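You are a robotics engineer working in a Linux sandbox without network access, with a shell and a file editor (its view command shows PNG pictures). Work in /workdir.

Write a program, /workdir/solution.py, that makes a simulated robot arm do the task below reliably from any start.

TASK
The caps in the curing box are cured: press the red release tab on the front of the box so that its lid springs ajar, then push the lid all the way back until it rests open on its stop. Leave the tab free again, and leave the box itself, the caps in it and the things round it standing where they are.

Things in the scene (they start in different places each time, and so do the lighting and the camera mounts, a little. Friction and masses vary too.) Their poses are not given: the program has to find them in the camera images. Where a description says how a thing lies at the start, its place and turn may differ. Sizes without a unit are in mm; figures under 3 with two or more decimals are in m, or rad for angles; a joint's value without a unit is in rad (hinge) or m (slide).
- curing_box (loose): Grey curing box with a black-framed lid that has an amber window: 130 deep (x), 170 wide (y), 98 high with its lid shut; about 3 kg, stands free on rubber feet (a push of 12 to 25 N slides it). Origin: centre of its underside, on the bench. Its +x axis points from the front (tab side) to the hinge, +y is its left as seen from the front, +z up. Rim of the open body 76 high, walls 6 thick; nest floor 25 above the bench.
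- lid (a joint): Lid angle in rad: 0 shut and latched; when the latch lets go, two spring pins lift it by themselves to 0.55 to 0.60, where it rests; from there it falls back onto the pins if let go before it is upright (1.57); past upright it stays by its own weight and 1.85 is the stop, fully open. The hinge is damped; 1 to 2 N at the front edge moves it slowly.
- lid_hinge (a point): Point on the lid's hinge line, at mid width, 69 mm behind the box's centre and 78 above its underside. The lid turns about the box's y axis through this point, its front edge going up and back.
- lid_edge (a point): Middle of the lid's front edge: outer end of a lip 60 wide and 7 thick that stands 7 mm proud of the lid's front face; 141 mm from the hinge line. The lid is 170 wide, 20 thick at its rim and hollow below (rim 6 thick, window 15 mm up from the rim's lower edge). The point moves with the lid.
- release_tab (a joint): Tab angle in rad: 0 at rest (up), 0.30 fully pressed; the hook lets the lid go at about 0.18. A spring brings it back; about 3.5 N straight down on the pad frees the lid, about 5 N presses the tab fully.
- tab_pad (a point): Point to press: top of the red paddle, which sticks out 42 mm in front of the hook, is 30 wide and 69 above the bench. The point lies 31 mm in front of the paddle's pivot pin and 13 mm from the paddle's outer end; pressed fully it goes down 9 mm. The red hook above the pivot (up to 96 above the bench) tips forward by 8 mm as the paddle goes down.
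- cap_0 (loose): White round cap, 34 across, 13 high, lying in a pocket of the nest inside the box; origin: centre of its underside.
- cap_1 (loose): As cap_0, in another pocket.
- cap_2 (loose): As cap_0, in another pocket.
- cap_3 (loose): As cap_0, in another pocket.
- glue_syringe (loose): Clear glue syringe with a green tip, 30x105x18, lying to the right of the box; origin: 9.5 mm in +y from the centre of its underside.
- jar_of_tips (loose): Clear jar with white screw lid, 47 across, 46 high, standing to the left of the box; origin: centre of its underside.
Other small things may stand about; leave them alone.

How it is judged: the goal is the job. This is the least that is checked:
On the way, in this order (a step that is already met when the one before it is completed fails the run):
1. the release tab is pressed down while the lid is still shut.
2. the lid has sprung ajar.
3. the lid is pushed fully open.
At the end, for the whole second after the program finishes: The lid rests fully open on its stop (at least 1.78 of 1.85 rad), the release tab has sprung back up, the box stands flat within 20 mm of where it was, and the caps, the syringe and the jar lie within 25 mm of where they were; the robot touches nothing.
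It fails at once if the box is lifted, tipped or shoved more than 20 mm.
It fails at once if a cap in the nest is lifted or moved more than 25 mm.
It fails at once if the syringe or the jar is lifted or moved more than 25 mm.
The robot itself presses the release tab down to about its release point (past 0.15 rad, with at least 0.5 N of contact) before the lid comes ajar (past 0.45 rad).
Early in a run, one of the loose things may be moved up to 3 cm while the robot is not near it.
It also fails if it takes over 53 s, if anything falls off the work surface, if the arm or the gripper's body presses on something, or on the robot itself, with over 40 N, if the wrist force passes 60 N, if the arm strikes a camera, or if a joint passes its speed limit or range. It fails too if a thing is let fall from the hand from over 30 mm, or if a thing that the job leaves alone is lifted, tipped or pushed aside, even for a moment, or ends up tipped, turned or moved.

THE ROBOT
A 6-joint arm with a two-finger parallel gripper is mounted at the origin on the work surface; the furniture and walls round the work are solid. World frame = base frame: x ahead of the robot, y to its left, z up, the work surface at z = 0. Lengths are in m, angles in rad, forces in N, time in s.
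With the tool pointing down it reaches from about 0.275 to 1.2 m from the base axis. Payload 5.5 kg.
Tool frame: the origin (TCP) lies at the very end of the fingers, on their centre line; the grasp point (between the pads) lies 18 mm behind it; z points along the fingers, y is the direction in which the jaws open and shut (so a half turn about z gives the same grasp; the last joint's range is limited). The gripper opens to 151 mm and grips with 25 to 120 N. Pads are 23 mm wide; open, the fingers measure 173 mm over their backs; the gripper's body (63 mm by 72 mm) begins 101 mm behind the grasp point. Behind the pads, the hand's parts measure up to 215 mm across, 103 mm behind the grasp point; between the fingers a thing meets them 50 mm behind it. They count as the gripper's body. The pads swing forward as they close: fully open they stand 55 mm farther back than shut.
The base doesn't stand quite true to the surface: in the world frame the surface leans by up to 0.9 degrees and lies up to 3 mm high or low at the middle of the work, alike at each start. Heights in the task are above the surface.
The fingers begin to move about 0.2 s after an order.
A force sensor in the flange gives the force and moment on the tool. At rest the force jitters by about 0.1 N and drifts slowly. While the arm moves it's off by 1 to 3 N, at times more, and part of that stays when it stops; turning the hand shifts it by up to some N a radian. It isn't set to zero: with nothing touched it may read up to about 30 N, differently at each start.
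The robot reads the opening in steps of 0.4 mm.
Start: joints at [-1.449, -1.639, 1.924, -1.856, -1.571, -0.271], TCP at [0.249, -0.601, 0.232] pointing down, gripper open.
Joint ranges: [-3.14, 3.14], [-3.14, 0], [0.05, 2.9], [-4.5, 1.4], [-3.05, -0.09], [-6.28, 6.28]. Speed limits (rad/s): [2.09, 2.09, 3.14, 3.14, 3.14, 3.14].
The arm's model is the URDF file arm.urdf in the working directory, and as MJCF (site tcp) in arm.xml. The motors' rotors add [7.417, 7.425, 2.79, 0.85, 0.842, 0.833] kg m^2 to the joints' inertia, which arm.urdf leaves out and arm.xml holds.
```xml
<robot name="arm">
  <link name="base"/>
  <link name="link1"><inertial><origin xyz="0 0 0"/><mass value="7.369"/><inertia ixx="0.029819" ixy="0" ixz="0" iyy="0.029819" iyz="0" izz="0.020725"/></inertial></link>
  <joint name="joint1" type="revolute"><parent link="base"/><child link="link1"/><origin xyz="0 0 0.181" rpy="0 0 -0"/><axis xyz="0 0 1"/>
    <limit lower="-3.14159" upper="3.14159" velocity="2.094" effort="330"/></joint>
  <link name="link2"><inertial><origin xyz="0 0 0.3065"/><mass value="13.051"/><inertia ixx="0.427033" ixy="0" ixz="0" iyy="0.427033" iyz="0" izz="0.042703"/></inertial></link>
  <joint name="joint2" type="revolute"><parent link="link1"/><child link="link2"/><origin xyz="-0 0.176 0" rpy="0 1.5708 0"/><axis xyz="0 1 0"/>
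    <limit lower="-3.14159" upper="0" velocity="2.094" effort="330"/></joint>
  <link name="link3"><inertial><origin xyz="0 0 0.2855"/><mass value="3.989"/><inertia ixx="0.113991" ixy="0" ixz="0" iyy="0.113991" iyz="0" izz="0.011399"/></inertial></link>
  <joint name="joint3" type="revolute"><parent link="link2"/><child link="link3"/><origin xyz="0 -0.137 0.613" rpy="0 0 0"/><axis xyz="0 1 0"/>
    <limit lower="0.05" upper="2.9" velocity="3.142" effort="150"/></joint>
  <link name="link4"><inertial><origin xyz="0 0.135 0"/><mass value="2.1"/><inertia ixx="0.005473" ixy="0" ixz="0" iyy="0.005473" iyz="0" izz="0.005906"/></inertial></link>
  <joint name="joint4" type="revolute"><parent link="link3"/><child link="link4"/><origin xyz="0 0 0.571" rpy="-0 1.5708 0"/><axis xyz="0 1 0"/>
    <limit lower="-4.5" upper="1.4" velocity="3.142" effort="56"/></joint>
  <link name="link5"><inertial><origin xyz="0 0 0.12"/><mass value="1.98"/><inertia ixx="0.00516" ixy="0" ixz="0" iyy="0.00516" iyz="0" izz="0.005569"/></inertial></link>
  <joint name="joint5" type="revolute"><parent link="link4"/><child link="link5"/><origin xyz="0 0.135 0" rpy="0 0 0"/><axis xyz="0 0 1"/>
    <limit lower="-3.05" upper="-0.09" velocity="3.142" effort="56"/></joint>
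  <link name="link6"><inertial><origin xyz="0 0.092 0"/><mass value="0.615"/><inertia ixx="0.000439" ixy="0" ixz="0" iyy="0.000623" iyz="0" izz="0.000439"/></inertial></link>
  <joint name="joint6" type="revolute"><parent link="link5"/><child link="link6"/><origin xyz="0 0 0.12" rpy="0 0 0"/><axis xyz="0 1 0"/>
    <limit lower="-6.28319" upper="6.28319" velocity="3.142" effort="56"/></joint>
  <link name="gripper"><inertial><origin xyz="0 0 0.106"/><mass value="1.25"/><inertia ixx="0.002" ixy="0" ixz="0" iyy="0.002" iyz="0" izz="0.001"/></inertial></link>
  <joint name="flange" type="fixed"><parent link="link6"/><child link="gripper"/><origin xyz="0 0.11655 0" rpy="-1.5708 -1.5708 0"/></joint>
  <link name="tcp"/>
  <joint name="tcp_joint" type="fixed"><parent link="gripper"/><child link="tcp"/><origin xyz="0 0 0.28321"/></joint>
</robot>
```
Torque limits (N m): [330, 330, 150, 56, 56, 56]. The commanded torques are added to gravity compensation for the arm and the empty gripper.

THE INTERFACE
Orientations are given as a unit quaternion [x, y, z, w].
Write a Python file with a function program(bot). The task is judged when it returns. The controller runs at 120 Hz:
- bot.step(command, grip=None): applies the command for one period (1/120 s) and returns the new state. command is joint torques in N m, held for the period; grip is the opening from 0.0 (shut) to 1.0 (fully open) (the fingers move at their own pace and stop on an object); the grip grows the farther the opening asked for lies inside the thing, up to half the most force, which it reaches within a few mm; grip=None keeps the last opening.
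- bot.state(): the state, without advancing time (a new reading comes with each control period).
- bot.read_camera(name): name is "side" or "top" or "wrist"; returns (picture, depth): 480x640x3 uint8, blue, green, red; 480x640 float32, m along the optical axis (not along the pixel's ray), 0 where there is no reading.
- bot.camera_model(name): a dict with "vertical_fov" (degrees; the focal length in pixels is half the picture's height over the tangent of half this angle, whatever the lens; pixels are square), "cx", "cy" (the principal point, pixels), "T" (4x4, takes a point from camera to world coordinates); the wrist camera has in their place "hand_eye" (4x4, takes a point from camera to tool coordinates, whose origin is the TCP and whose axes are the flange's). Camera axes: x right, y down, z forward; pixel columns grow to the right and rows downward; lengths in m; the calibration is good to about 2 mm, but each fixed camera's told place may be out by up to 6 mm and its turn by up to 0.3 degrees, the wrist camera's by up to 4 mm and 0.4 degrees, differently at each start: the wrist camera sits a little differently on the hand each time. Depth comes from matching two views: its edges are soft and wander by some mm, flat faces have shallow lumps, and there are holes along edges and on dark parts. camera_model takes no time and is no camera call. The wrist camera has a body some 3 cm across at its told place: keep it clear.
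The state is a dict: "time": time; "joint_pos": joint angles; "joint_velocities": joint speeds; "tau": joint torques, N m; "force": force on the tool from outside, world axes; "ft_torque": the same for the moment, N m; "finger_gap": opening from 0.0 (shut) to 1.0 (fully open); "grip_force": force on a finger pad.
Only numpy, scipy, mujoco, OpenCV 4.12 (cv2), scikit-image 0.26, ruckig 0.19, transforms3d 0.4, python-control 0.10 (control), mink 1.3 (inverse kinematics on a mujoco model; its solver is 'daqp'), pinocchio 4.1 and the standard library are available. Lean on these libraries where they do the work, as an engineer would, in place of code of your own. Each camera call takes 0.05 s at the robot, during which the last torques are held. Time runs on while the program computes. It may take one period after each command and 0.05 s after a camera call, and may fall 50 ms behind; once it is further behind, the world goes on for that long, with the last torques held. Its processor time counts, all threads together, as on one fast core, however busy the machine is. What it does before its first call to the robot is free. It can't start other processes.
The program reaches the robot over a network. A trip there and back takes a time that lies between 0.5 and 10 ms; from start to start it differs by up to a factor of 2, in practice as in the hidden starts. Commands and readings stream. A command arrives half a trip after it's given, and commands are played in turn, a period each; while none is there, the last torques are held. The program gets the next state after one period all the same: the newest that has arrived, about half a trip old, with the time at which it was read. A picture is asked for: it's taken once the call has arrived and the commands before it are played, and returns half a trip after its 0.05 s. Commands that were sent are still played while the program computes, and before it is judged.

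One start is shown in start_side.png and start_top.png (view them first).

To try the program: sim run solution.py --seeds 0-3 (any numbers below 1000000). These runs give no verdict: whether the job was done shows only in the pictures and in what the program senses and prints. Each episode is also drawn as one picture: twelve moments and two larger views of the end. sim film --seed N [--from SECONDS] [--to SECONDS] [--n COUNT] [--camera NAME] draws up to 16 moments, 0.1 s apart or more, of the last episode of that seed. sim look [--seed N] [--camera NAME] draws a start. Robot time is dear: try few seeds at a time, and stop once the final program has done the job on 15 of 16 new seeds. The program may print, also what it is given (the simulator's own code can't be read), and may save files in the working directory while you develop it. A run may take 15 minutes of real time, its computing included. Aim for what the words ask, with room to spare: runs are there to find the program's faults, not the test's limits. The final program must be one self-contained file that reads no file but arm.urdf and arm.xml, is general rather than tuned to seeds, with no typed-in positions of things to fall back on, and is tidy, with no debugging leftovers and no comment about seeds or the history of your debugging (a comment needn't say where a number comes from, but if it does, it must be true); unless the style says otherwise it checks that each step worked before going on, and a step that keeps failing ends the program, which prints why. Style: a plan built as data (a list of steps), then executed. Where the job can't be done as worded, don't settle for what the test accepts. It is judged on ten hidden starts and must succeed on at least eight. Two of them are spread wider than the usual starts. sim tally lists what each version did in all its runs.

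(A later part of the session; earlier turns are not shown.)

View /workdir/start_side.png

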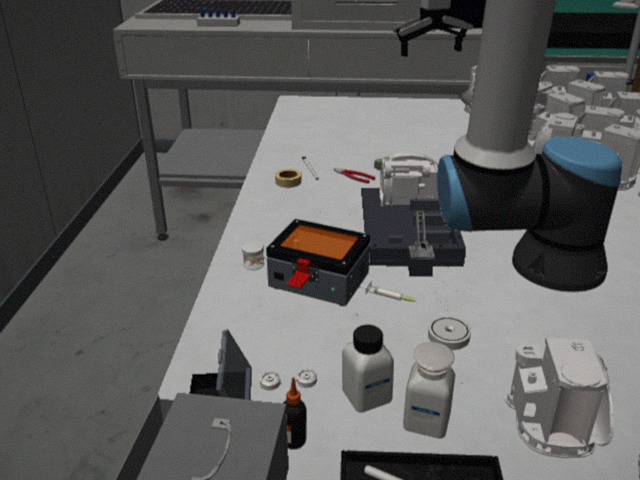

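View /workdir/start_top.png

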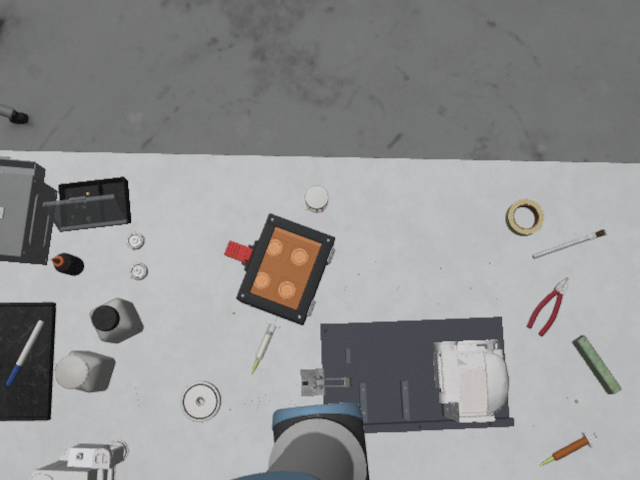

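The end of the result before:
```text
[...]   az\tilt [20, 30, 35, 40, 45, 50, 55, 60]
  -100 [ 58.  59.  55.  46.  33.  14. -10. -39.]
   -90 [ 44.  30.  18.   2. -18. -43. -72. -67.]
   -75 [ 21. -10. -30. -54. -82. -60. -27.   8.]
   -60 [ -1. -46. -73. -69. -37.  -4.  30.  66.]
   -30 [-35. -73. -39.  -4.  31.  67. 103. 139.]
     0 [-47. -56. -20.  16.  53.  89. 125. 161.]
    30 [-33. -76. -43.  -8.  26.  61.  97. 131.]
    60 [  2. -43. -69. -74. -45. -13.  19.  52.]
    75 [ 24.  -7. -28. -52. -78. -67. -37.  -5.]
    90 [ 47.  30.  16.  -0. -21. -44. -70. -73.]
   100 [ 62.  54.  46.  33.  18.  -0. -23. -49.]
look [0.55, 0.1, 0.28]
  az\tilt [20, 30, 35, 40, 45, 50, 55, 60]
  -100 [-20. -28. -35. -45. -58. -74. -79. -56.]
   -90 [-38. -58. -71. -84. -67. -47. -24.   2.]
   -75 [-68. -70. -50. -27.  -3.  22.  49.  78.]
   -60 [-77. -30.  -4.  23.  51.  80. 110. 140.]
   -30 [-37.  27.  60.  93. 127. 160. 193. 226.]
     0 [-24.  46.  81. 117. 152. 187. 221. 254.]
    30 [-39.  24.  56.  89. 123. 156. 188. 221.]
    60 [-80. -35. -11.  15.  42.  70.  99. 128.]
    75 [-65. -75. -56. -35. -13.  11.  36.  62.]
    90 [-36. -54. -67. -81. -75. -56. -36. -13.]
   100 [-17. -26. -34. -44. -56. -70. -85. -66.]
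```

```bash
cd /workdir; cat > solution.py <<'E'
"""Open the curing box: press its release tab, then push the lid back onto its stop.

The shut fingers serve as one blunt finger. The hand comes in from one side of the box,
leaning far over: that keeps the elbow ahead of the air hose that hangs over the base, leaves
room for the lid to spring up, and lets the finger reach under the lid's side rim.

Box frame: origin at the centre of the underside, x from tab to hinge, z up. Units: m, rad, N, s.
"""
from collections import Counter, namedtuple
from itertools import product

import cv2
import mink
import mujoco
import numpy as np
from ruckig import InputParameter, Ruckig, Trajectory
from scipy.interpolate import CubicSpline
from scipy.spatial import cKDTree
from scipy.spatial.distance import cdist
from scipy.spatial.transform import Rotation

DT = 1 / 120
UP = np.array([0.0, 0.0, 1.0])

# The box, in its own frame.
HINGE = np.array([0.069, 0.0, 0.078])
LID_LENGTH, LID_HALF_WIDTH, LID_RIM, LID_HOLLOW = 0.134, 0.085, 0.006, 0.015
LID_AJAR, LID_STOP = 0.57, 1.85
WINDOW_SIZE, WINDOW_HEIGHT = np.array([0.094, 0.133]), 0.096
TAB_PAD = np.array([-0.109, 0.0, 0.069])
TAB_END, TAB_HALF_WIDTH = TAB_PAD[0] - 0.013, 0.015

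# The shut hand as blocks: half size in tool x and y, and from where to where behind the TCP.
HAND = [(0.0115, 0.011, 0.0, 0.042), (0.013, 0.018, 0.042, 0.055), (0.021, 0.034, 0.055, 0.12)]

# Fixed keep-out of the cell: centre line of the air hose where it passes the elbow (world frame).
HOSE = CubicSpline([0.55, 0.65, 0.75, 0.85, 1.05],
                   [[-0.243, 0.115, 0.55], [-0.143, 0.115, 0.65], [-0.078, 0.115, 0.75],
                    [-0.036, 0.115, 0.85], [0.010, 0.115, 1.05]])(np.linspace(0.55, 1.05, 51))
HOSE_RADIUS, ELBOW_RADIUS, WRIST_RADIUS, HAND_RADIUS, CAMERA_RADIUS = 0.016, 0.07, 0.06, 0.05, 0.025

# The motions.
TRAVEL_HEIGHT = 0.26     # TCP height that clears the open lid
VIEW_HEIGHT = 0.15       # TCP height for the close look at the tab
BESIDE = 0.125           # TCP distance from the box's mid plane that clears the lid's side
PUSH_RADIUS = 0.115      # where the finger crosses the side rim, from the hinge
PUSH_REACH = 0.018       # how far the finger reaches in under the lid
PRESS_FORCE = 7.5        # takes the tab to the end of its travel
STOP_FORCE = 2.0         # tells that the lid is on its stop
BLOCKED_FORCE = 8.0      # ends any other move near the box
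ATTEMPTS = 3


class StepFailed(Exception):
    """A step did not do what it should; the message says why."""


def transform(rotation, position):
    pose = np.eye(4)
    pose[:3, :3], pose[:3, 3] = rotation, position
    return pose


def apply(pose, points):
    return np.asarray(points) @ pose[:3, :3].T + pose[:3, 3]


def yaw_rotation(angle):
    return Rotation.from_euler("z", angle).as_matrix()


def lid_axes(angle):
    """Columns, in the box frame: from hinge to front edge, along the hinge, the way the lid opens."""
    c, s = np.cos(angle), np.sin(angle)
    return np.array([[-c, 0, s], [0, 1, 0], [s, 0, c]])


# ---------------------------------------------------------------- kinematics and control

class Kinematics:
    def __init__(self, camera_place):
        self.model = mujoco.MjModel.from_xml_path("arm.xml")
        self.config = mink.Configuration(self.model)
        self.task = mink.FrameTask("tcp", "site", position_cost=1.0, orientation_cost=0.5)
        self.limits = [mink.ConfigurationLimit(self.model, min_distance_from_limits=0.08)]
        self.camera_place = camera_place

    def forward(self, q):
        self.config.update(q)
        return self.config.get_transform_frame_to_world("tcp", "site").as_matrix()

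    def inverse(self, pose, guess):
        self.config.update(guess)
        self.task.set_target(mink.SE3.from_matrix(pose))
        for _ in range(30):
            if np.linalg.norm(self.task.compute_error(self.config)) < 2e-5:
                q = self.config.q.copy()
                q[5] = guess[5] + (q[5] - guess[5] + np.pi) % (2 * np.pi) - np.pi
                return q
            step = mink.solve_ik(self.config, [self.task], 1.0, "daqp", damping=1e-6, limits=self.limits)
            self.config.integrate_inplace(step / max(1.0, np.abs(step).max() / 0.5), 1.0)
        raise StepFailed("a pose is out of the arm's reach")

    def chain(self, poses, guess):
        """Joint angles for poses that follow one another."""
        path = [guess]
        for pose in poses:
            path.append(self.inverse(pose, path[-1]))
        return path[1:]

    def clearance(self, q, clutter):
        """Least gap of: elbow to hose, hand and wrist to things on the bench, wrist camera to arm."""
        tcp = self.forward(q)
        elbow, wrist1, wrist2, wrist3, flange = self.config.data.xpos[3:8]
        across = np.array([-np.sin(q[0]), np.cos(q[0]), 0.0])
        elbow_housing = np.linspace(elbow - 0.02 * across, elbow + 0.16 * across, 10)
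        hand = np.linspace(apply(tcp, [0, 0, -0.1]), flange, 8)
        wrist = np.vstack([np.linspace(a, b, 5) for a, b in ((wrist1, wrist2), (wrist2, wrist3), (wrist3, flange))])
        forearm = np.vstack([np.linspace(elbow, wrist1, 20), wrist[:5]])
        return min(cdist(elbow_housing, HOSE).min() - ELBOW_RADIUS - HOSE_RADIUS,
                   clutter.query(hand)[0].min() - HAND_RADIUS,
                   clutter.query(wrist)[0].min() - WRIST_RADIUS,
                   cdist([apply(tcp, self.camera_place)], forearm).min() - WRIST_RADIUS - CAMERA_RADIUS)


class Arm:
    """Computed-torque control along splines in joint space, timed by ruckig."""
    KP, KD, KI = 400.0, 34.0, 1800.0

    def __init__(self, bot, kinematics):
        self.bot, self.kinematics = bot, kinematics
        self.model = mujoco.MjModel.from_xml_path("arm.xml")
        self.model.opt.gravity[:] = 0    # the robot adds gravity compensation itself
        self.data = mujoco.MjData(self.model)
        self.state = bot.state()
        self.q = np.array(self.state["joint_pos"])
        self.integral = np.zeros(6)
        self.force = np.array(self.state["force"])

    def servo(self, q, speed=0.0, acceleration=0.0):
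        error = q - self.state["joint_pos"]
        self.integral += error * DT
        self.data.qpos[:], self.data.qvel[:] = self.state["joint_pos"], speed
        mujoco.mj_forward(self.model, self.data)
        wanted = (acceleration + self.KP * error + self.KI * self.integral
                  + self.KD * (speed - np.asarray(self.state["joint_velocities"])))
        self.q = q
        self.command(wanted, self.data.qfrc_bias)

    def command(self, acceleration, bias=0.0):
        torque = np.zeros(6)
        mujoco.mj_mulM(self.model, self.data, torque, acceleration)
        self.state = self.bot.step(torque + bias, grip=0.0)
        self.force += 0.25 * (self.state["force"] - self.force)

    def hold(self, duration):
        """Stand still and return the mean force. The last torque is only the steady part, fit to be held."""
        forces = []
        for _ in range(max(1, round(duration / DT))):
            self.servo(self.q)
            forces.append(self.state["force"])
        self.command(self.KI * self.integral)
        return np.mean(forces[len(forces) // 2:], axis=0)

    def follow(self, path, knots, speed, acceleration, stop=None):
        """Move along the path. Returns the knot value at which stop() came true, or None if it never did."""
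        spline = CubicSpline(knots, path)
        request, timing = InputParameter(1), Trajectory(1)
        request.current_position, request.target_position = [knots[0]], [knots[-1]]
        request.max_velocity, request.max_acceleration = [speed], [acceleration]
        request.max_jerk = [6 * acceleration]
        Ruckig(1).calculate(request, timing)
        for t in np.arange(DT, timing.duration + DT, DT):
            (s,), (v,), (a,) = timing.at_time(min(t, timing.duration))
            self.servo(spline(s), spline(s, 1) * v, spline(s, 2) * v * v + spline(s, 1) * a)
            if stop and stop():
                return s
        return None

    def move_joints(self, q):
        length = np.abs(q - self.q).max()
        if length > 1e-4:
            self.follow([self.q, q], [0.0, length], 1.1, 2.0)

    def move_line(self, position, speed, stop=None):
        """Move the TCP straight, without turning the hand. Returns whether stop() ended the move."""
        start = self.kinematics.forward(self.q)
        length = np.linalg.norm(position - start[:3, 3])
        if length < 1e-4:
            return False
        poses = [transform(start[:3, :3], p) for p in np.linspace(start[:3, 3], position, 5)]
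        path = self.kinematics.chain(poses, self.q)
        return self.follow(path, np.linspace(0, length, 5), speed, 0.4, stop) is not None

    def force_guard(self, limit, direction=None):
        """Zero the force at rest; returns a test of whether the load (against direction) is over limit."""
        zero = self.hold(0.3)
        if direction is None:
            return lambda: np.linalg.norm(self.force - zero) > limit
        return lambda: (zero - self.force) @ direction > limit


# ---------------------------------------------------------------- vision

class View:
    """One colour and depth picture, with the camera's pose in the world."""

    def __init__(self, picture, depth, model, pose):
        self.depth, self.pose = depth, pose
        self.focal = picture.shape[0] / 2 / np.tan(np.radians(model["vertical_fov"]) / 2)
        self.centre = model["cx"], model["cy"]
        hue, saturation, value = cv2.split(cv2.cvtColor(cv2.GaussianBlur(picture, (3, 3), 0), cv2.COLOR_BGR2HSV))
        self.amber = (hue >= 6) & (hue <= 35) & (saturation > 60) & (value > 50)
        self.red = ((hue < 6) | (hue > 170)) & (saturation > 110) & (value > 40)

    def rays(self, mask):
        v, u = np.nonzero(mask)
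        rays = np.column_stack([(u - self.centre[0]) / self.focal, (v - self.centre[1]) / self.focal, np.ones(len(u))])
        return rays @ self.pose[:3, :3].T

    def points(self, mask):
        """World points of the masked pixels that have a depth."""
        mask = mask & (self.depth > 0)
        return self.pose[:3, 3] + self.rays(mask) * self.depth[mask][:, None]

    def cloud(self, stride):
        mask = np.zeros(self.depth.shape, bool)
        mask[::stride, ::stride] = True
        return self.points(mask)

    def on_level(self, mask, height):
        """Where the masked pixels' rays meet a level plane: sharper at edges than the depth."""
        rays = self.rays(mask)
        return self.pose[:3, 3] + rays * (height - self.pose[2, 3]) / rays[:, 2:]


def find_box(view):
    """Pose of the shut box: the amber window gives its place and axes, the red tab its front."""
    amber = cv2.morphologyEx(view.amber.astype(np.uint8), cv2.MORPH_OPEN, np.ones((3, 3), np.uint8))
    _, labels, stats, _ = cv2.connectedComponentsWithStats(amber)
    for label in 1 + np.argsort(-stats[1:, cv2.CC_STAT_AREA])[:5]:
        window = labels == label
        points = view.points(window)
        if len(points) < 300:
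            continue
        level = np.median(points[:, 2])
        centre, size, angle = cv2.minAreaRect(1000 * view.on_level(window, level)[:, :2].astype(np.float32))
        if abs(level - WINDOW_HEIGHT) > 0.03 or np.abs(np.sort(size) / 1000 - WINDOW_SIZE).max() > 0.015:
            continue
        origin = [*np.divide(centre, 1000), level - WINDOW_HEIGHT]
        yaw = np.radians(angle) + (np.pi / 2 if size[0] > size[1] else 0.0)
        red = view.on_level(view.red, origin[2] + TAB_PAD[2])
        for box in (transform(yaw_rotation(yaw + turn), origin) for turn in (0.0, np.pi)):
            if np.count_nonzero(np.linalg.norm(apply(np.linalg.inv(box), red) - TAB_PAD, axis=1) < 0.025) > 40:
                return box
    raise StepFailed("no shut box with an amber window and a red tab is in view")


def find_tab(view, box):
    """How far the tab's pad lies from where the box's pose puts it, in the box frame."""
    to_box = np.linalg.inv(box)
    inner = cv2.erode(view.red.astype(np.uint8), np.ones((5, 5), np.uint8)) > 0
    points = apply(to_box, view.points(inner))
    points = points[np.linalg.norm(points - TAB_PAD, axis=1) < 0.06]
    if len(points) < 50:
        raise StepFailed("the tab is not in view")
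    level = np.median(points[points[:, 0] < np.percentile(points[:, 0], 5) + 0.02, 2])
    outline = apply(to_box, view.on_level(view.red, box[2, 3] + level))
    outline = outline[np.linalg.norm(outline - TAB_PAD, axis=1) < 0.06]
    end = np.percentile(outline[:, 0], 0.5)
    middle = np.percentile(outline[outline[:, 0] < end + 0.02, 1], [2, 98]).mean()
    return np.array([end - TAB_END, middle, level - TAB_PAD[2]])


def find_lid_angle(view, box):
    """The lid's angle, from the points seen in the ring that its outer half sweeps."""
    points = apply(np.linalg.inv(box), view.cloud(2)) - HINGE
    radius = np.hypot(points[:, 0], points[:, 2])
    ring = (np.abs(points[:, 1]) < LID_HALF_WIDTH) & (points[:, 2] > 0.008) & (radius > 0.07) & (radius < 0.13)
    if np.count_nonzero(ring) < 60:
        raise StepFailed("the lid is not in view")
    return np.median(np.arctan2(points[ring, 2], -points[ring, 0]) - np.arcsin(0.017 / radius[ring]))


def find_clutter(view, box):
    """Search tree of what stands on the bench, without the robot and the box."""
    points = view.cloud(4)
    local = apply(np.linalg.inv(box), points)
    on_box = (np.abs(local[:, 0] + 0.025) < 0.12) & (np.abs(local[:, 1]) < 0.105)
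    on_robot = (np.hypot(points[:, 0], points[:, 1]) < 0.29) | (points[:, 2] > 0.22)
    return cKDTree(points[(points[:, 2] > -0.03) & ~on_box & ~on_robot])


# ---------------------------------------------------------------- where the hand goes

def leaning(tilt, azimuth):
    """Tool axes with the wrist tilted from upright towards azimuth, and tool x (the camera's side) on top."""
    return Rotation.from_euler("ZY", [azimuth, tilt - np.pi]).as_matrix()


def lookout_pose(box):
    """A pose beyond the box, leaning away from the base, from which the wrist camera sees all of it."""
    outward = np.arctan2(box[1, 3], box[0, 3])
    position = box[:3, 3] + yaw_rotation(outward) @ [0.17, 0.0, TRAVEL_HEIGHT + 0.01]
    return transform(leaning(np.radians(25), outward), position)


class Stance:
    """One way to hold the hand for the whole job, and the TCP's places for it, in the box frame."""
    EDGES = np.array([[x * sx, y * sy, -back] for x, y, near, far in HAND
                      for sx, sy, back in product((-1, 1), (-1, 1), np.arange(near, far, 0.001))])

    def __init__(self, side, tilt, azimuth):
        self.side = side
        self.rotation = leaning(tilt, side * azimuth) @ yaw_rotation(side * np.pi / 2)    # camera on the hinge side

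    def at_tab(self, height):
        """The fingertip's lower edge over the pad, so high above the bench."""
        across = self.rotation[:, 1]
        lower_edge = -np.sign(across[2]) * HAND[0][1] * across
        return np.array([TAB_PAD[0] - 0.005, 0.0, height]) - lower_edge

    def under_lid(self, angle, gap=0.0):
        """The finger under the side rim of the lid at this angle, gap short of touching it."""
        axes, pointing = lid_axes(angle), self.rotation[:, 2]
        tcp = [PUSH_RADIUS, self.side * LID_HALF_WIDTH, 0.0] + pointing @ axes * PUSH_REACH / abs(pointing[1])
        hand = tcp + self.EDGES @ self.rotation.T @ axes
        inside = np.minimum(LID_LENGTH - hand[:, 0], LID_HALF_WIDTH - np.abs(hand[:, 1]))
        underside = np.where(inside > LID_RIM, LID_HOLLOW, 0.0)
        tcp[2] += (underside - hand[:, 2])[inside > 0].min() - gap
        return HINGE + axes @ tcp

    def beside(self, place, height=None):
        """The place moved out sideways, clear of the lid."""
        return np.array([place[0], self.side * BESIDE, place[2] if height is None else height])

    def outline(self):
        """The corners of the whole route."""
        first, last = self.under_lid(LID_AJAR, 0.008), self.under_lid(LID_STOP, 0.02)
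        return [self.at_tab(TRAVEL_HEIGHT), self.at_tab(TAB_PAD[2] - 0.01), self.beside(first, TRAVEL_HEIGHT),
                first, self.under_lid(1.2), self.under_lid(LID_STOP), self.beside(last, TRAVEL_HEIGHT)]


STANCES = [Stance(side, np.radians(tilt), np.radians(azimuth))
           for tilt, azimuth, side in product((60, 55, 65, 70), (95, 105, 85, 115, 78, 125), (1, -1))]


# ---------------------------------------------------------------- the job

class Job:
    AMPLE_CLEARANCE, LEAST_CLEARANCE = 0.04, 0.0

    def __init__(self, bot):
        self.bot = bot
        self.cameras = {name: bot.camera_model(name) for name in ("top", "wrist")}
        self.kinematics = Kinematics(np.asarray(self.cameras["wrist"]["hand_eye"])[:3, 3])
        self.arm = Arm(bot, self.kinematics)
        self.box = self.clutter = self.stance = self.lid_angle = None

    def view(self, name):
        self.arm.hold(0.25)
        model = self.cameras[name]
        if name == "wrist":
            pose = self.kinematics.forward(self.arm.state["joint_pos"]) @ model["hand_eye"]
        else:
            pose = np.asarray(model["T"])
        return View(*self.bot.read_camera(name), model, pose)

    def pose_at(self, place, stance):
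        return self.box @ transform(stance.rotation, place)

    def least_clearance(self, path):
        return min(self.kinematics.clearance(q, self.clutter) for q in path)

    def travel(self, pose):
        """Swing to a pose above the box."""
        q = self.kinematics.inverse(pose, self.arm.q)
        if self.least_clearance(np.linspace(self.arm.q, q, 12)) < self.LEAST_CLEARANCE:
            raise StepFailed("the way there is not clear")
        self.arm.hold(0.05)
        self.arm.move_joints(q)

    def move(self, place, speed=0.15, stop=None):
        return self.arm.move_line(apply(self.box, place), speed, stop)

    def sweep(self, start, end, speed, stop):
        """Carry the lid from one angle towards another; returns the angle at which stop() came true."""
        angles = np.linspace(start, end, 2 + int((end - start) / 0.12))
        poses = [self.pose_at(self.stance.under_lid(angle), self.stance) for angle in angles]
        return self.arm.follow(self.kinematics.chain(poses, self.arm.q), angles, speed, 1.5, stop)

    def survey(self):
        view = self.view("top")
        self.box = find_box(view)
        self.clutter = find_clutter(view, self.box)

    def look_at_box(self):
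        self.travel(lookout_pose(self.box))
        self.box = find_box(self.view("wrist"))
        if self.arm.state["finger_gap"] > 0.05:
            raise StepFailed("the fingers are not shut")

    def choose_stance(self):
        best = self.LEAST_CLEARANCE
        self.stance = None
        for stance in STANCES:
            self.arm.hold(DT)
            try:
                path = self.kinematics.chain([self.pose_at(place, stance) for place in stance.outline()], self.arm.q)
            except StepFailed:
                continue
            clearance = self.least_clearance([*path, *np.linspace(self.arm.q, path[0], 8),
                                              *np.linspace(path[-1], self.arm.q, 8)])
            if clearance > best:
                best, self.stance = clearance, stance
            if best > self.AMPLE_CLEARANCE:
                break
        if self.stance is None:
            raise StepFailed("no way of holding the hand keeps the arm clear")

    def aim_at_tab(self):
        above = self.stance.at_tab(TRAVEL_HEIGHT)
        self.travel(self.pose_at(above, self.stance))
        self.move(self.stance.at_tab(VIEW_HEIGHT))
        try:
            offset = find_tab(self.view("wrist"), self.box)
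            if np.linalg.norm(offset) > 0.015:
                raise StepFailed("the box is no longer where it was seen")
        except StepFailed:
            self.move(above)
            raise
        self.box[:3, 3] = apply(self.box, offset)

    def press_tab(self):
        self.move(self.stance.at_tab(TAB_PAD[2] + 0.012), 0.1)
        pressed = self.move(self.stance.at_tab(TAB_PAD[2] - 0.018), 0.012, self.arm.force_guard(PRESS_FORCE, -UP))
        self.arm.hold(1.0)
        self.move(self.stance.at_tab(VIEW_HEIGHT), 0.08)
        try:
            self.lid_angle = find_lid_angle(self.view("wrist"), self.box)
        finally:
            self.move(self.stance.at_tab(TRAVEL_HEIGHT))
        if self.lid_angle < LID_AJAR - 0.15:
            raise StepFailed("the lid did not spring ajar" if pressed else "the finger missed the tab")

    def push_lid(self):
        stance, near_stop = self.stance, LID_STOP - 0.17
        angle = LID_AJAR if self.lid_angle < 1.0 else min(self.lid_angle - 0.15, near_stop - 0.1)
        entry = stance.under_lid(angle, 0.008)
        self.travel(self.pose_at(stance.beside(entry, TRAVEL_HEIGHT), stance))
        self.move(stance.beside(entry))
        blocked = self.arm.force_guard(BLOCKED_FORCE)
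        try:
            if self.move(entry, 0.04, blocked) or self.move(stance.under_lid(angle), 0.03, blocked):
                raise StepFailed("the finger did not get under the lid")
            if self.sweep(angle, near_stop, 0.35, blocked) is not None:
                raise StepFailed("the lid jammed on the way")
            on_stop = self.arm.force_guard(STOP_FORCE, self.box[:3, :3] @ lid_axes(LID_STOP)[:, 2])
            angle = self.sweep(near_stop, LID_STOP + 0.12, 0.08, on_stop)
            if angle is None:
                raise StepFailed("the lid's stop was not felt")
            self.move(stance.under_lid(angle, 0.02), 0.05)
        finally:
            here = apply(np.linalg.inv(self.box), self.kinematics.forward(self.arm.q)[:3, 3])
            self.move(stance.beside(here), 0.08)
            self.move(stance.beside(here, TRAVEL_HEIGHT))

    def inspect(self):
        self.travel(lookout_pose(self.box))
        view = self.view("wrist")
        self.lid_angle = find_lid_angle(view, self.box)
        if self.lid_angle < LID_STOP - 0.15:
            raise StepFailed(f"the lid stands at only {self.lid_angle:.2f} rad")
        if find_tab(view, self.box)[2] < -0.007:
            raise StepFailed("the tab has not sprung back")


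Step = namedtuple("Step", "name action retry_from")

PLAN = [
    Step("find the box from above", Job.survey, retry_from=Job.survey),
    Step("measure the box with the wrist camera", Job.look_at_box, retry_from=Job.look_at_box),
    Step("choose how to hold the hand", Job.choose_stance, retry_from=Job.look_at_box),
    Step("aim at the tab", Job.aim_at_tab, retry_from=Job.look_at_box),
    Step("press the tab so that the lid springs ajar", Job.press_tab, retry_from=Job.aim_at_tab),
    Step("push the lid onto its stop", Job.push_lid, retry_from=Job.inspect),
    Step("check the lid and the tab", Job.inspect, retry_from=Job.push_lid),
]


def program(bot):
    job = Job(bot)
    actions = [step.action for step in PLAN]
    failures = Counter()
    index = 0
    while index < len(PLAN):
        step = PLAN[index]
        try:
            step.action(job)
            index += 1
        except StepFailed as reason:
            failures[step.name] += 1
            print(f"Could not {step.name}: {reason}.")
            if failures[step.name] == ATTEMPTS:
                print("Giving up.")
                break
            index = actions.index(step.retry_from)
    else:
        print(f"The lid is open, at about {job.lid_angle:.2f} rad, and the tab is free.")
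    job.arm.hold(0.3)
E
cat > sweep.py <<'E'
import pickle,time,sys
from solution import *
import solution as S
np.set_printoptions(precision=3,suppress=True)
o=pickle.load(open('data/p0.pkl','rb')); (im,d),m=o['top']
v=View(im,d,m,m['T']); B=find_box(v); cl=find_clutter(v,B)
pts=cl.data; pts=pts[~((np.linalg.norm(pts[:,:2]-B[:2,3],axis=1)<.2)&(pts[:,2]>.02)&(pts[:,0]>.42))]; cl=cKDTree(pts)
class Bot:
    def camera_model(s,n): return o[n][1]
    def state(s): return o['state']
job=Job(Bot()); job.clutter=cl; job.arm.hold=lambda t:None; K=job.kinematics; q0=job.arm.q.copy()
for st in STANCES[:2]: print(st.rotation, np.array(st.outline()))
for x,y in [(.55,.08),(.5,.08),(.45,.08),(.48,.0),(.48,.18),(.64,0),(.64,.18)]:
  row=[]
  for yaw in range(0,360,20):
    job.box=transform(yaw_rotation(np.radians(yaw)),[x,y,0])
    ql=K.inverse(lookout_pose(job.box),q0); P=np.linspace(q0,ql,30); c0=job.least_clearance(P); z0=min(K.forward(q)[2,3] for q in P)
    job.arm.q=ql; t=time.time()
    try: job.choose_stance()
    except StepFailed: row.append('%d:NONE'%yaw); continue
    t=time.time()-t; st=job.stance
    path=K.chain([job.pose_at(p,st) for p in st.outline()],ql)
    T=[*np.linspace(ql,path[0],20),*np.linspace(path[0],path[2],8),*np.linspace(path[-1],ql,20)]
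    a=-st.rotation[:,2]
    row.append('%d:t%.0f a%.0f c%.0f z%.0f dq%.1f'%(yaw,np.degrees(np.arccos(a[2])),np.degrees(np.arctan2(a[1],a[0])),1000*job.least_clearance(path+T),1000*min(K.forward(q)[2,3] for q in T),abs(path[0]-ql).max()))
  print((x,y),'start',round(c0,3),round(z0,3),ql,round(t,2)); print('   ',' | '.join(row))
E
python3 sweep.py
```

```text
[[-0.996 -0.044  0.075]
 [-0.087  0.498 -0.863]
 [ 0.    -0.866 -0.5  ]] [[-0.114 -0.005  0.27 ]
 [-0.114 -0.005  0.069]
 [-0.039  0.125  0.26 ]
 [-0.039  0.067  0.109]
 [ 0.015  0.067  0.169]
 [ 0.087  0.067  0.183]
 [ 0.068  0.125  0.26 ]]
[[-0.996  0.044  0.075]
 [ 0.087  0.498  0.863]
 [ 0.     0.866 -0.5  ]] [[-0.114  0.005  0.27 ]
 [-0.114  0.005  0.069]
 [-0.039 -0.125  0.26 ]
 [-0.039 -0.067  0.109]
 [ 0.015 -0.067  0.169]
 [ 0.087 -0.067  0.183]
 [ 0.068 -0.125  0.26 ]]
(0.55, 0.08) start 0.012 0.231 [-0.051 -1.234  1.369 -1.278 -1.653 -3.319] 0.21
    0:t70 a-78 c38 z234 dq1.2 | 20:t60 a-85 c57 z244 dq1.2 | 40:t60 a-95 c61 z245 dq1.2 | 60:t60 a-95 c54 z250 dq1.3 | 80:t60 a-95 c60 z252 dq1.4 | 100:t60 a-95 c60 z254 dq1.5 | 120:t60 a-95 c57 z254 dq1.7 | 140:t60 a-95 c60 z252 dq1.8 | 160:t60 a-95 c62 z249 dq2.0 | 180:t60 a95 c57 z243 dq2.3 | 200:t60 a95 c62 z244 dq2.1 | 220:t60 a95 c60 z246 dq2.0 | 240:t60 a95 c64 z250 dq1.9 | 260:t60 a95 c52 z253 dq1.8 | 280:t60 a95 c55 z253 dq1.7 | 300:t60 a95 c64 z253 dq1.6 | 320:t60 a95 c62 z253 dq1.4 | 340:t60 a78 c49 z252 dq1.4
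(0.5, 0.08) start 0.012 0.231 [-0.049 -1.316  1.478 -1.305 -1.658 -3.33 ] 0.92
    0:t70 a-78 c5 z234 dq1.2 | 20:t65 a-85 c40 z240 dq1.2 | 40:t60 a-95 c55 z245 dq1.2 | 60:t60 a-95 c62 z250 dq1.3 | 80:t60 a-95 c55 z252 dq1.4 | 100:t60 a-95 c66 z254 dq1.5 | 120:t60 a-95 c65 z254 dq1.6 | 140:t60 a-95 c69 z252 dq1.8 | 160:t60 a-95 c67 z249 dq2.0 | 180:t60 a105 c59 z245 dq2.2 | 200:t60 a95 c66 z244 dq2.1 | 220:t60 a95 c68 z246 dq2.0 | 240:t60 a95 c56 z250 dq1.9 | 260:t60 a95 c60 z253 dq1.8 | 280:t60 a95 c63 z253 dq1.7 | 300:t60 a95 c62 z253 dq1.6 | 320:t60 a95 c48 z254 dq1.4 | 340:t70 a85 c40 z246 dq1.5
(0.45, 0.08) start 0.012 0.231 [-0.044 -1.397  1.578 -1.325 -1.663 -3.342] 0.97
    0:NONE | 20:t65 a-78 c25 z242 dq1.3 | 40:t60 a-85 c43 z248 dq1.3 | 60:t60 a-95 c54 z250 dq1.3 | 80:t60 a-95 c61 z252 dq1.4 | 100:t60 a-95 c58 z254 dq1.5 | 120:t60 a-95 c72 z254 dq1.6 | 140:t60 a-95 c74 z252 dq1.8 | 160:t60 a-95 c54 z250 dq1.9 | 180:t60 a115 c53 z245 dq2.1 | 200:t60 a95 c74 z244 dq2.1 | 220:t60 a95 c74 z246 dq2.0 | 240:t60 a95 c69 z250 dq1.9 | 260:t60 a95 c64 z253 dq1.8 | 280:t60 a95 c62 z253 dq1.7 | 300:t60 a95 c60 z253 dq1.6 | 320:t60 a78 c45 z253 dq1.6 | 340:t70 a78 c33 z245 dq1.5
(0.48, 0.0) start 0.012 0.231 [-0.214 -1.359  1.533 -1.316 -1.661 -3.336] 1.02
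    0:NONE | 20:t60 a-78 c35 z247 dq1.3 | 40:t60 a-85 c49 z250 dq1.3 | 60:t60 a-95 c58 z251 dq1.4 | 80:t60 a-95 c54 z253 dq1.5 | 100:t60 a-95 c61 z255 dq1.6 | 120:t60 a-95 c59 z253 dq1.7 | 140:t60 a-95 c66 z251 dq1.8 | 160:t60 a-95 c41 z249 dq2.0 | 180:t60 a95 c49 z245 dq2.2 | 200:t60 a95 c61 z244 dq2.1 | 220:t60 a95 c67 z247 dq2.0 | 240:t60 a95 c84 z252 dq1.9 | 260:t60 a95 c82 z253 dq1.8 | 280:t60 a95 c79 z253 dq1.6 | 300:t60 a95 c65 z253 dq1.5 | 320:t60 a78 c49 z253 dq1.5 | 340:t70 a78 c24 z246 dq1.5
(0.48, 0.18) start 0.012 0.231 [ 0.153 -1.306  1.465 -1.302 -1.657 -3.329] 0.86
    0:NONE | 20:t70 a-78 c30 z235 dq1.2 | 40:t60 a-85 c46 z245 dq1.2 | 60:t60 a-95 c72 z247 dq1.3 | 80:t60 a-95 c86 z251 dq1.4 | 100:t60 a-95 c92 z253 dq1.5 | 120:t60 a-95 c69 z255 dq1.6 | 140:t60 a-95 c54 z253 dq1.7 | 160:t60 a-95 c51 z251 dq1.8 | 180:t60 a-105 c42 z249 dq1.9 | 200:t60 a95 c57 z245 dq2.2 | 220:t60 a95 c54 z244 dq2.1 | 240:t60 a95 c58 z247 dq2.0 | 260:t60 a95 c58 z251 dq1.9 | 280:t60 a95 c48 z253 dq1.8 | 300:t60 a85 c45 z253 dq1.7 | 320:t55 a78 c42 z257 dq1.6 | 340:t60 a78 c19 z253 dq1.5
(0.64, 0) start 0.012 0.231 [-0.179 -1.088  1.16  -1.213 -1.646 -3.304] 0.12
    0:t60 a-85 c55 z242 dq1.0 | 20:t60 a-95 c55 z243 dq1.1 | 40:t60 a-95 c60 z247 dq1.3 | 60:t60 a-95 c60 z251 dq1.4 | 80:t60 a-95 c51 z253 dq1.5 | 100:t60 a-95 c61 z255 dq1.6 | 120:t60 a-95 c75 z253 dq1.7 | 140:t60 a-95 c72 z250 dq1.9 | 160:t60 a-95 c67 z248 dq2.1 | 180:t60 a95 c68 z244 dq2.3 | 200:t60 a95 c78 z244 dq2.1 | 220:t60 a95 c77 z247 dq2.0 | 240:t60 a95 c71 z251 dq1.8 | 260:t60 a95 c62 z253 dq1.7 | 280:t60 a95 c63 z253 dq1.6 | 300:t60 a95 c57 z253 dq1.5 | 320:t60 a95 c63 z251 dq1.3 | 340:t60 a85 c70 z248 dq1.2
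(0.64, 0.18) start 0.012 0.231 [ 0.1   -1.042  1.091 -1.189 -1.644 -3.3  ] 0.23
    0:t70 a-78 c70 z235 dq1.1 | 20:t60 a-95 c45 z241 dq1.0 | 40:t60 a-95 c83 z244 dq1.1 | 60:t60 a-95 c62 z248 dq1.3 | 80:t60 a-95 c61 z251 dq1.4 | 100:t60 a-95 c62 z253 dq1.5 | 120:t60 a-95 c73 z255 dq1.6 | 140:t60 a-95 c79 z252 dq1.7 | 160:t60 a-95 c71 z250 dq1.9 | 180:t60 a95 c67 z241 dq2.5 | 200:t60 a95 c76 z245 dq2.2 | 220:t60 a95 c78 z245 dq2.1 | 240:t60 a95 c78 z248 dq1.9 | 260:t60 a95 c67 z252 dq1.8 | 280:t60 a95 c60 z253 dq1.7 | 300:t60 a95 c44 z253 dq1.6 | 320:t60 a78 c47 z253 dq1.6 | 340:t55 a95 c47 z251 dq1.2
```

```bash
cd /workdir; python3 - <<'E'
s=open('solution.py').read()
s=s.replace("yaw_rotation(side * np.pi / 2)    #","yaw_rotation(-side * np.pi / 2)    #")
a=s.index("    def outline(self):"); b=s.index("STANCES =")
s=s[:a]+'''    def way_to_tab(self):
        """From high beside the box, down and round its front corner, to above the tab."""
        end = self.at_tab(VIEW_HEIGHT)
        return [self.beside(np.zeros(3), TRAVEL_HEIGHT), self.beside(end + [0.03, 0, 0]), end]

    def outline(self):
        """The corners of the whole route."""
        lid = [self.under_lid(angle) for angle in (LID_AJAR, 1.2, LID_STOP)]
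        return [*self.way_to_tab(), self.at_tab(TAB_PAD[2] - 0.01), *lid, self.beside(lid[-1], TRAVEL_HEIGHT)]


'''+s[b:]
a=s.index("    def aim_at_tab(self):"); b=s.index("    def push_lid")
s=s[:a]+'''    def aim_at_tab(self):
        high, corner, above = self.stance.way_to_tab()
        if self.at_lookout: 
            self.travel(self.pose_at(high, self.stance))
'''+s[b:] if False else s
open('solution.py','w').write(s)
E
sed -i 's/for yaw in range(0,360,20)/for yaw in (330,340,350,0,10,20,30,90,170,180,190,200,270)/; s/\*np.linspace(path\[0\],path\[2\],8),//' sweep.py; python3 sweep.py
```

```text
[[ 0.996  0.044  0.075]
 [ 0.087 -0.498 -0.863]
 [ 0.     0.866 -0.5  ]] [[ 0.     0.125  0.26 ]
 [-0.084  0.125  0.16 ]
 [-0.114 -0.005  0.16 ]
 [-0.114 -0.005  0.069]
 [-0.035  0.067  0.116]
 [ 0.015  0.067  0.169]
 [ 0.087  0.067  0.183]
 [ 0.087  0.125  0.26 ]]
[[ 0.996 -0.044  0.075]
 [-0.087 -0.498  0.863]
 [ 0.    -0.866 -0.5  ]] [[ 0.    -0.125  0.26 ]
 [-0.084 -0.125  0.16 ]
 [-0.114  0.005  0.16 ]
 [-0.114  0.005  0.069]
 [-0.035 -0.067  0.116]
 [ 0.015 -0.067  0.169]
 [ 0.087 -0.067  0.183]
 [ 0.087 -0.125  0.26 ]]
(0.55, 0.08) start 0.012 0.231 [-0.051 -1.234  1.369 -1.278 -1.653 -3.319] 0.03
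    330:t60 a95 c59 z250 dq1.8 | 340:t60 a95 c41 z248 dq1.9 | 350:t60 a78 c56 z249 dq1.8 | 0:t65 a-78 c42 z238 dq2.0 | 10:t60 a-85 c54 z242 dq2.1 | 20:t60 a-95 c57 z242 dq2.1 | 30:t60 a-95 c57 z243 dq2.0 | 90:t60 a-95 c60 z254 dq1.7 | 170:t60 a-95 c64 z248 dq1.2 | 180:t60 a95 c54 z244 dq1.0 | 190:t60 a95 c58 z243 dq1.1 | 200:t60 a95 c62 z243 dq1.1 | 270:t60 a95 c54 z255 dq1.5
(0.5, 0.08) start 0.012 0.231 [-0.049 -1.316  1.478 -1.305 -1.658 -3.33 ] 0.02
    330:t60 a95 c54 z251 dq1.8 | 340:t60 a78 c57 z251 dq1.7 | 350:t65 a78 c50 z247 dq1.7 | 0:t65 a-78 c17 z238 dq2.0 | 10:t60 a-78 c32 z243 dq2.0 | 20:t60 a-85 c43 z243 dq2.0 | 30:t60 a-95 c48 z243 dq2.0 | 90:t60 a-95 c60 z254 dq1.7 | 170:t60 a-105 c60 z249 dq1.4 | 180:t60 a105 c56 z244 dq1.1 | 190:t60 a95 c64 z243 dq1.1 | 200:t60 a95 c66 z243 dq1.2 | 270:t60 a95 c64 z255 dq1.5
(0.45, 0.08) start 0.012 0.231 [-0.044 -1.397  1.578 -1.325 -1.663 -3.342] 0.03
    330:t60 a85 c45 z253 dq1.7 | 340:t65 a78 c47 z250 dq1.6 | 350:t65 a78 c15 z248 dq1.7 | 0:NONE | 10:t65 a-78 c18 z239 dq1.9 | 20:t60 a-85 c31 z243 dq2.0 | 30:t55 a-78 c39 z249 dq1.9 | 90:t60 a-95 c58 z254 dq1.7 | 170:t60 a-115 c63 z249 dq1.5 | 180:t60 a115 c48 z244 dq1.2 | 190:t60 a95 c41 z243 dq1.1 | 200:t60 a95 c74 z243 dq1.2 | 270:t60 a95 c62 z255 dq1.4
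(0.48, 0.0) start 0.012 0.231 [-0.214 -1.359  1.533 -1.316 -1.661 -3.336] 0.03
    330:t60 a78 c61 z252 dq1.7 | 340:t65 a78 c53 z248 dq1.7 | 350:t70 a78 c42 z244 dq1.7 | 0:NONE | 10:t55 a-78 c22 z248 dq2.0 | 20:t55 a-78 c36 z249 dq1.9 | 30:t60 a-78 c46 z248 dq1.9 | 90:t60 a-95 c56 z255 dq1.7 | 170:t60 a115 c58 z244 dq1.2 | 180:t60 a95 c49 z243 dq1.1 | 190:t60 a95 c59 z243 dq1.2 | 200:t60 a95 c61 z244 dq1.2 | 270:t60 a95 c81 z256 dq1.5
(0.48, 0.18) start 0.012 0.231 [ 0.153 -1.306  1.465 -1.302 -1.657 -3.329] 0.01
    330:t55 a78 c37 z256 dq1.6 | 340:t55 a78 c27 z255 dq1.7 | 350:t55 a78 c15 z253 dq1.8 | 0:t70 a-78 c10 z233 dq2.0 | 10:t70 a-78 c28 z233 dq1.9 | 20:t65 a-78 c37 z239 dq2.0 | 30:t60 a-78 c46 z244 dq2.0 | 90:t60 a-95 c93 z252 dq1.8 | 170:t60 a-95 c48 z249 dq1.4 | 180:t60 a-105 c42 z249 dq1.4 | 190:t60 a105 c42 z244 dq1.1 | 200:t60 a95 c57 z243 dq1.1 | 270:t60 a95 c61 z253 dq1.4
(0.64, 0) start 0.012 0.231 [-0.179 -1.088  1.16  -1.213 -1.646 -3.304] 0.01
    330:t60 a95 c69 z248 dq1.9 | 340:t60 a95 c67 z244 dq2.0 | 350:t60 a85 c67 z245 dq2.0 | 0:t60 a-95 c58 z240 dq2.2 | 10:t60 a-95 c55 z241 dq2.1 | 20:t60 a-95 c55 z243 dq2.1 | 30:t60 a-95 c59 z244 dq2.0 | 90:t60 a-95 c55 z255 dq1.7 | 170:t60 a95 c62 z245 dq1.0 | 180:t60 a95 c68 z244 dq1.0 | 190:t60 a95 c76 z243 dq1.1 | 200:t60 a95 c78 z244 dq1.2 | 270:t60 a95 c60 z256 dq1.5
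(0.64, 0.18) start 0.012 0.231 [ 0.1   -1.042  1.091 -1.189 -1.644 -3.3  ] 0.01
    330:t60 a125 c42 z238 dq2.2 | 340:t60 a105 c41 z246 dq2.0 | 350:t55 a95 c48 z247 dq2.1 | 0:t60 a95 c43 z242 dq2.1 | 10:t60 a-95 c45 z239 dq2.3 | 20:t60 a-95 c93 z240 dq2.2 | 30:t60 a-95 c89 z242 dq2.1 | 90:t60 a-95 c60 z254 dq1.8 | 170:t60 a-95 c78 z249 dq1.3 | 180:t60 a95 c62 z247 dq0.9 | 190:t60 a95 c74 z244 dq1.0 | 200:t60 a95 c76 z243 dq1.1 | 270:t60 a95 c62 z254 dq1.4
```

```bash
cd /workdir; python3 - <<'E'
s=open('solution.py').read()
a=s.index("    def aim_at_tab(self):"); b=s.index("        self.move(stance.beside(entry))")
s=s[:a]+'''    def aim_at_tab(self):
        high, corner, above = self.stance.way_to_tab()
        self.travel(self.pose_at(high, self.stance))
        self.move(corner)
        self.move(above)
        try:
            offset = find_tab(self.view("wrist"), self.box)
            if np.linalg.norm(offset) > 0.015:
                raise StepFailed("the box is no longer where it was seen")
        except StepFailed:
            self.leave_tab()
            raise
        self.box[:3, 3] = apply(self.box, offset)

    def press_tab(self):
        self.move(self.stance.at_tab(TAB_PAD[2] + 0.012), 0.1)
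        pressed = self.move(self.stance.at_tab(TAB_PAD[2] - 0.018), 0.012, self.arm.force_guard(PRESS_FORCE, -UP))
        self.arm.hold(1.0)
        self.move(self.stance.at_tab(VIEW_HEIGHT), 0.08)
        self.lid_angle = find_lid_angle(self.view("wrist"), self.box)
        if self.lid_angle < LID_AJAR - 0.15:
            raise StepFailed("the lid did not spring ajar" if pressed else "the finger missed the tab")

    def leave_tab(self):
        high, corner, _ = self.stance.way_to_tab()
        self.move(corner)
        self.move(high)

    def push_lid(self):
        stance, near_stop = self.stance, LID_STOP - 0.17
        angle = LID_AJAR if self.lid_angle < 1.0 else min(self.lid_angle - 0.15, near_stop - 0.1)
        entry = stance.under_lid(angle, 0.008)
        self.travel(self.pose_at(stance.way_to_tab()[0], stance))
'''+s[b:]
s=s.replace('''Job.press_tab, retry_from=Job.aim_at_tab),
''','''Job.press_tab, retry_from=Job.press_tab),
    Step("leave the tab", Job.leave_tab, retry_from=Job.leave_tab),
''')
open('solution.py','w').write(s)
E
cat > instr.py <<'E'

# ---- instrumentation
import pickle,os
np.set_printoptions(precision=4,suppress=True)
LOG=[];VIEWS=[];MARK=[];JOB=[]
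_cmd=Arm.command
def cmd(self,*a):
    _cmd(self,*a); s=self.state; LOG.append(np.r_[s['time'],self.q,s['joint_pos'],s['force'],self.force])
Arm.command=cmd
_vi=View.__init__
def vi(self,*a): _vi(self,*a); VIEWS.append(a)
View.__init__=vi
def wrap(f):
    def g(*a):
        r=f(*a)
        if f.__name__=='find_box': print('  box',r[:3,3],round(np.degrees(np.arctan2(r[1,0],r[0,0])),1))
        else: print('  ',f.__name__,np.round(r,4))
        return r
    return g
find_box,find_tab,find_lid_angle=map(wrap,(find_box,find_tab,find_lid_angle))
_sw=Job.sweep
def sw(self,*a):
    t=self.arm.state['time']; r=_sw(self,*a); print('   sweep',round(t,1),r); return r
Job.sweep=sw
_mv=Job.move
def mv(self,p,speed=.15,stop=None):
    r=_mv(self,p,speed,stop)
    if r: print('   stopped at',round(self.arm.state['time'],1),apply(np.linalg.inv(self.box),self.kinematics.forward(self.arm.q)[:3,3])-self.stance.at_tab(TAB_PAD[2]))
    return r
Job.move=mv
_init=Job.__init__
def init(self,bot): _init(self,bot); JOB.append(self)
Job.__init__=init
_program=program
def program(bot):
    try: _program(bot)
    finally:
        j=JOB[0]; a=-j.stance.rotation[:,2]; print('   stance',np.degrees(np.arccos(a[2])).round(),np.degrees(np.arctan2(a[1],a[0])).round(),'clear',round(j.least_clearance(np.array(LOG)[300::12,1:7]),3))
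        n='data/r%d.pkl'%len(os.listdir('data')); print('  ',n)
        pickle.dump((np.array(LOG),VIEWS,j.box,j.stance.rotation),open(n,'wb'))
E
cat > plot.py <<'E'
import pickle,sys
from solution import *
import matplotlib; matplotlib.use('Agg'); import matplotlib.pyplot as plt
log,views,box,R=pickle.load(open(sys.argv[1],'rb'))
K=Kinematics(np.zeros(3)); P=apply(np.linalg.inv(box),[K.forward(q)[:3,3] for q in log[:,7:13]]); D=apply(np.linalg.inv(box),[K.forward(q)[:3,3] for q in log[:,1:7]])
fig=plt.figure(figsize=(20,13)); g=fig.add_gridspec(3,4)
a=fig.add_subplot(g[0,:]); a.plot(log[:,0],(log[:,16:19]-log[0,16:19])@box[:3,:3]); a.grid(); a.legend('xyz')
b=fig.add_subplot(g[1,:],sharex=a); b.plot(log[:,0],P*1000); b.plot(log[:,0],(P-D)*1e4,':'); b.set_ylim(-160,300); b.grid()
for i,v in enumerate(views[1:5]): c=fig.add_subplot(g[2,i]); c.imshow(v[0][...,::-1]); c.axis('off')
plt.tight_layout(); plt.savefig('v.png',dpi=90)
E
cat solution.py instr.py > dev.py; sim run dev.py --seeds 3
```

```text
seed 3: ran (36.62 s, 0.11 s of it while the program computed)
  peaks (forces smoothed over 0.04 s; joint_speed as a share of its limit): {'wrist_N': 10.18, 'joint_speed': 0.35}
  printed:
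      box [0.5872 0.0716 0.002 ] -14.0
      box [0.5887 0.0769 0.0009] -14.2
       find_tab [ 0.0019  0.0023 -0.0006]
       stopped at 13.4 [-0.     -0.     -0.0125]
       find_lid_angle 0.5763
       sweep 23.4 None
       sweep 27.2 1.8324575276673436
       find_lid_angle 1.7141
       find_tab [ 0.0013 -0.0022  0.0002]
    The lid is open, at about 1.71 rad, and the tab is free.
       stance 60.0 85.0 clear 0.054
       data/r6.pkl
seed 3 drawn, picture: /workdir/pics/film_8_3.png
1 run
```

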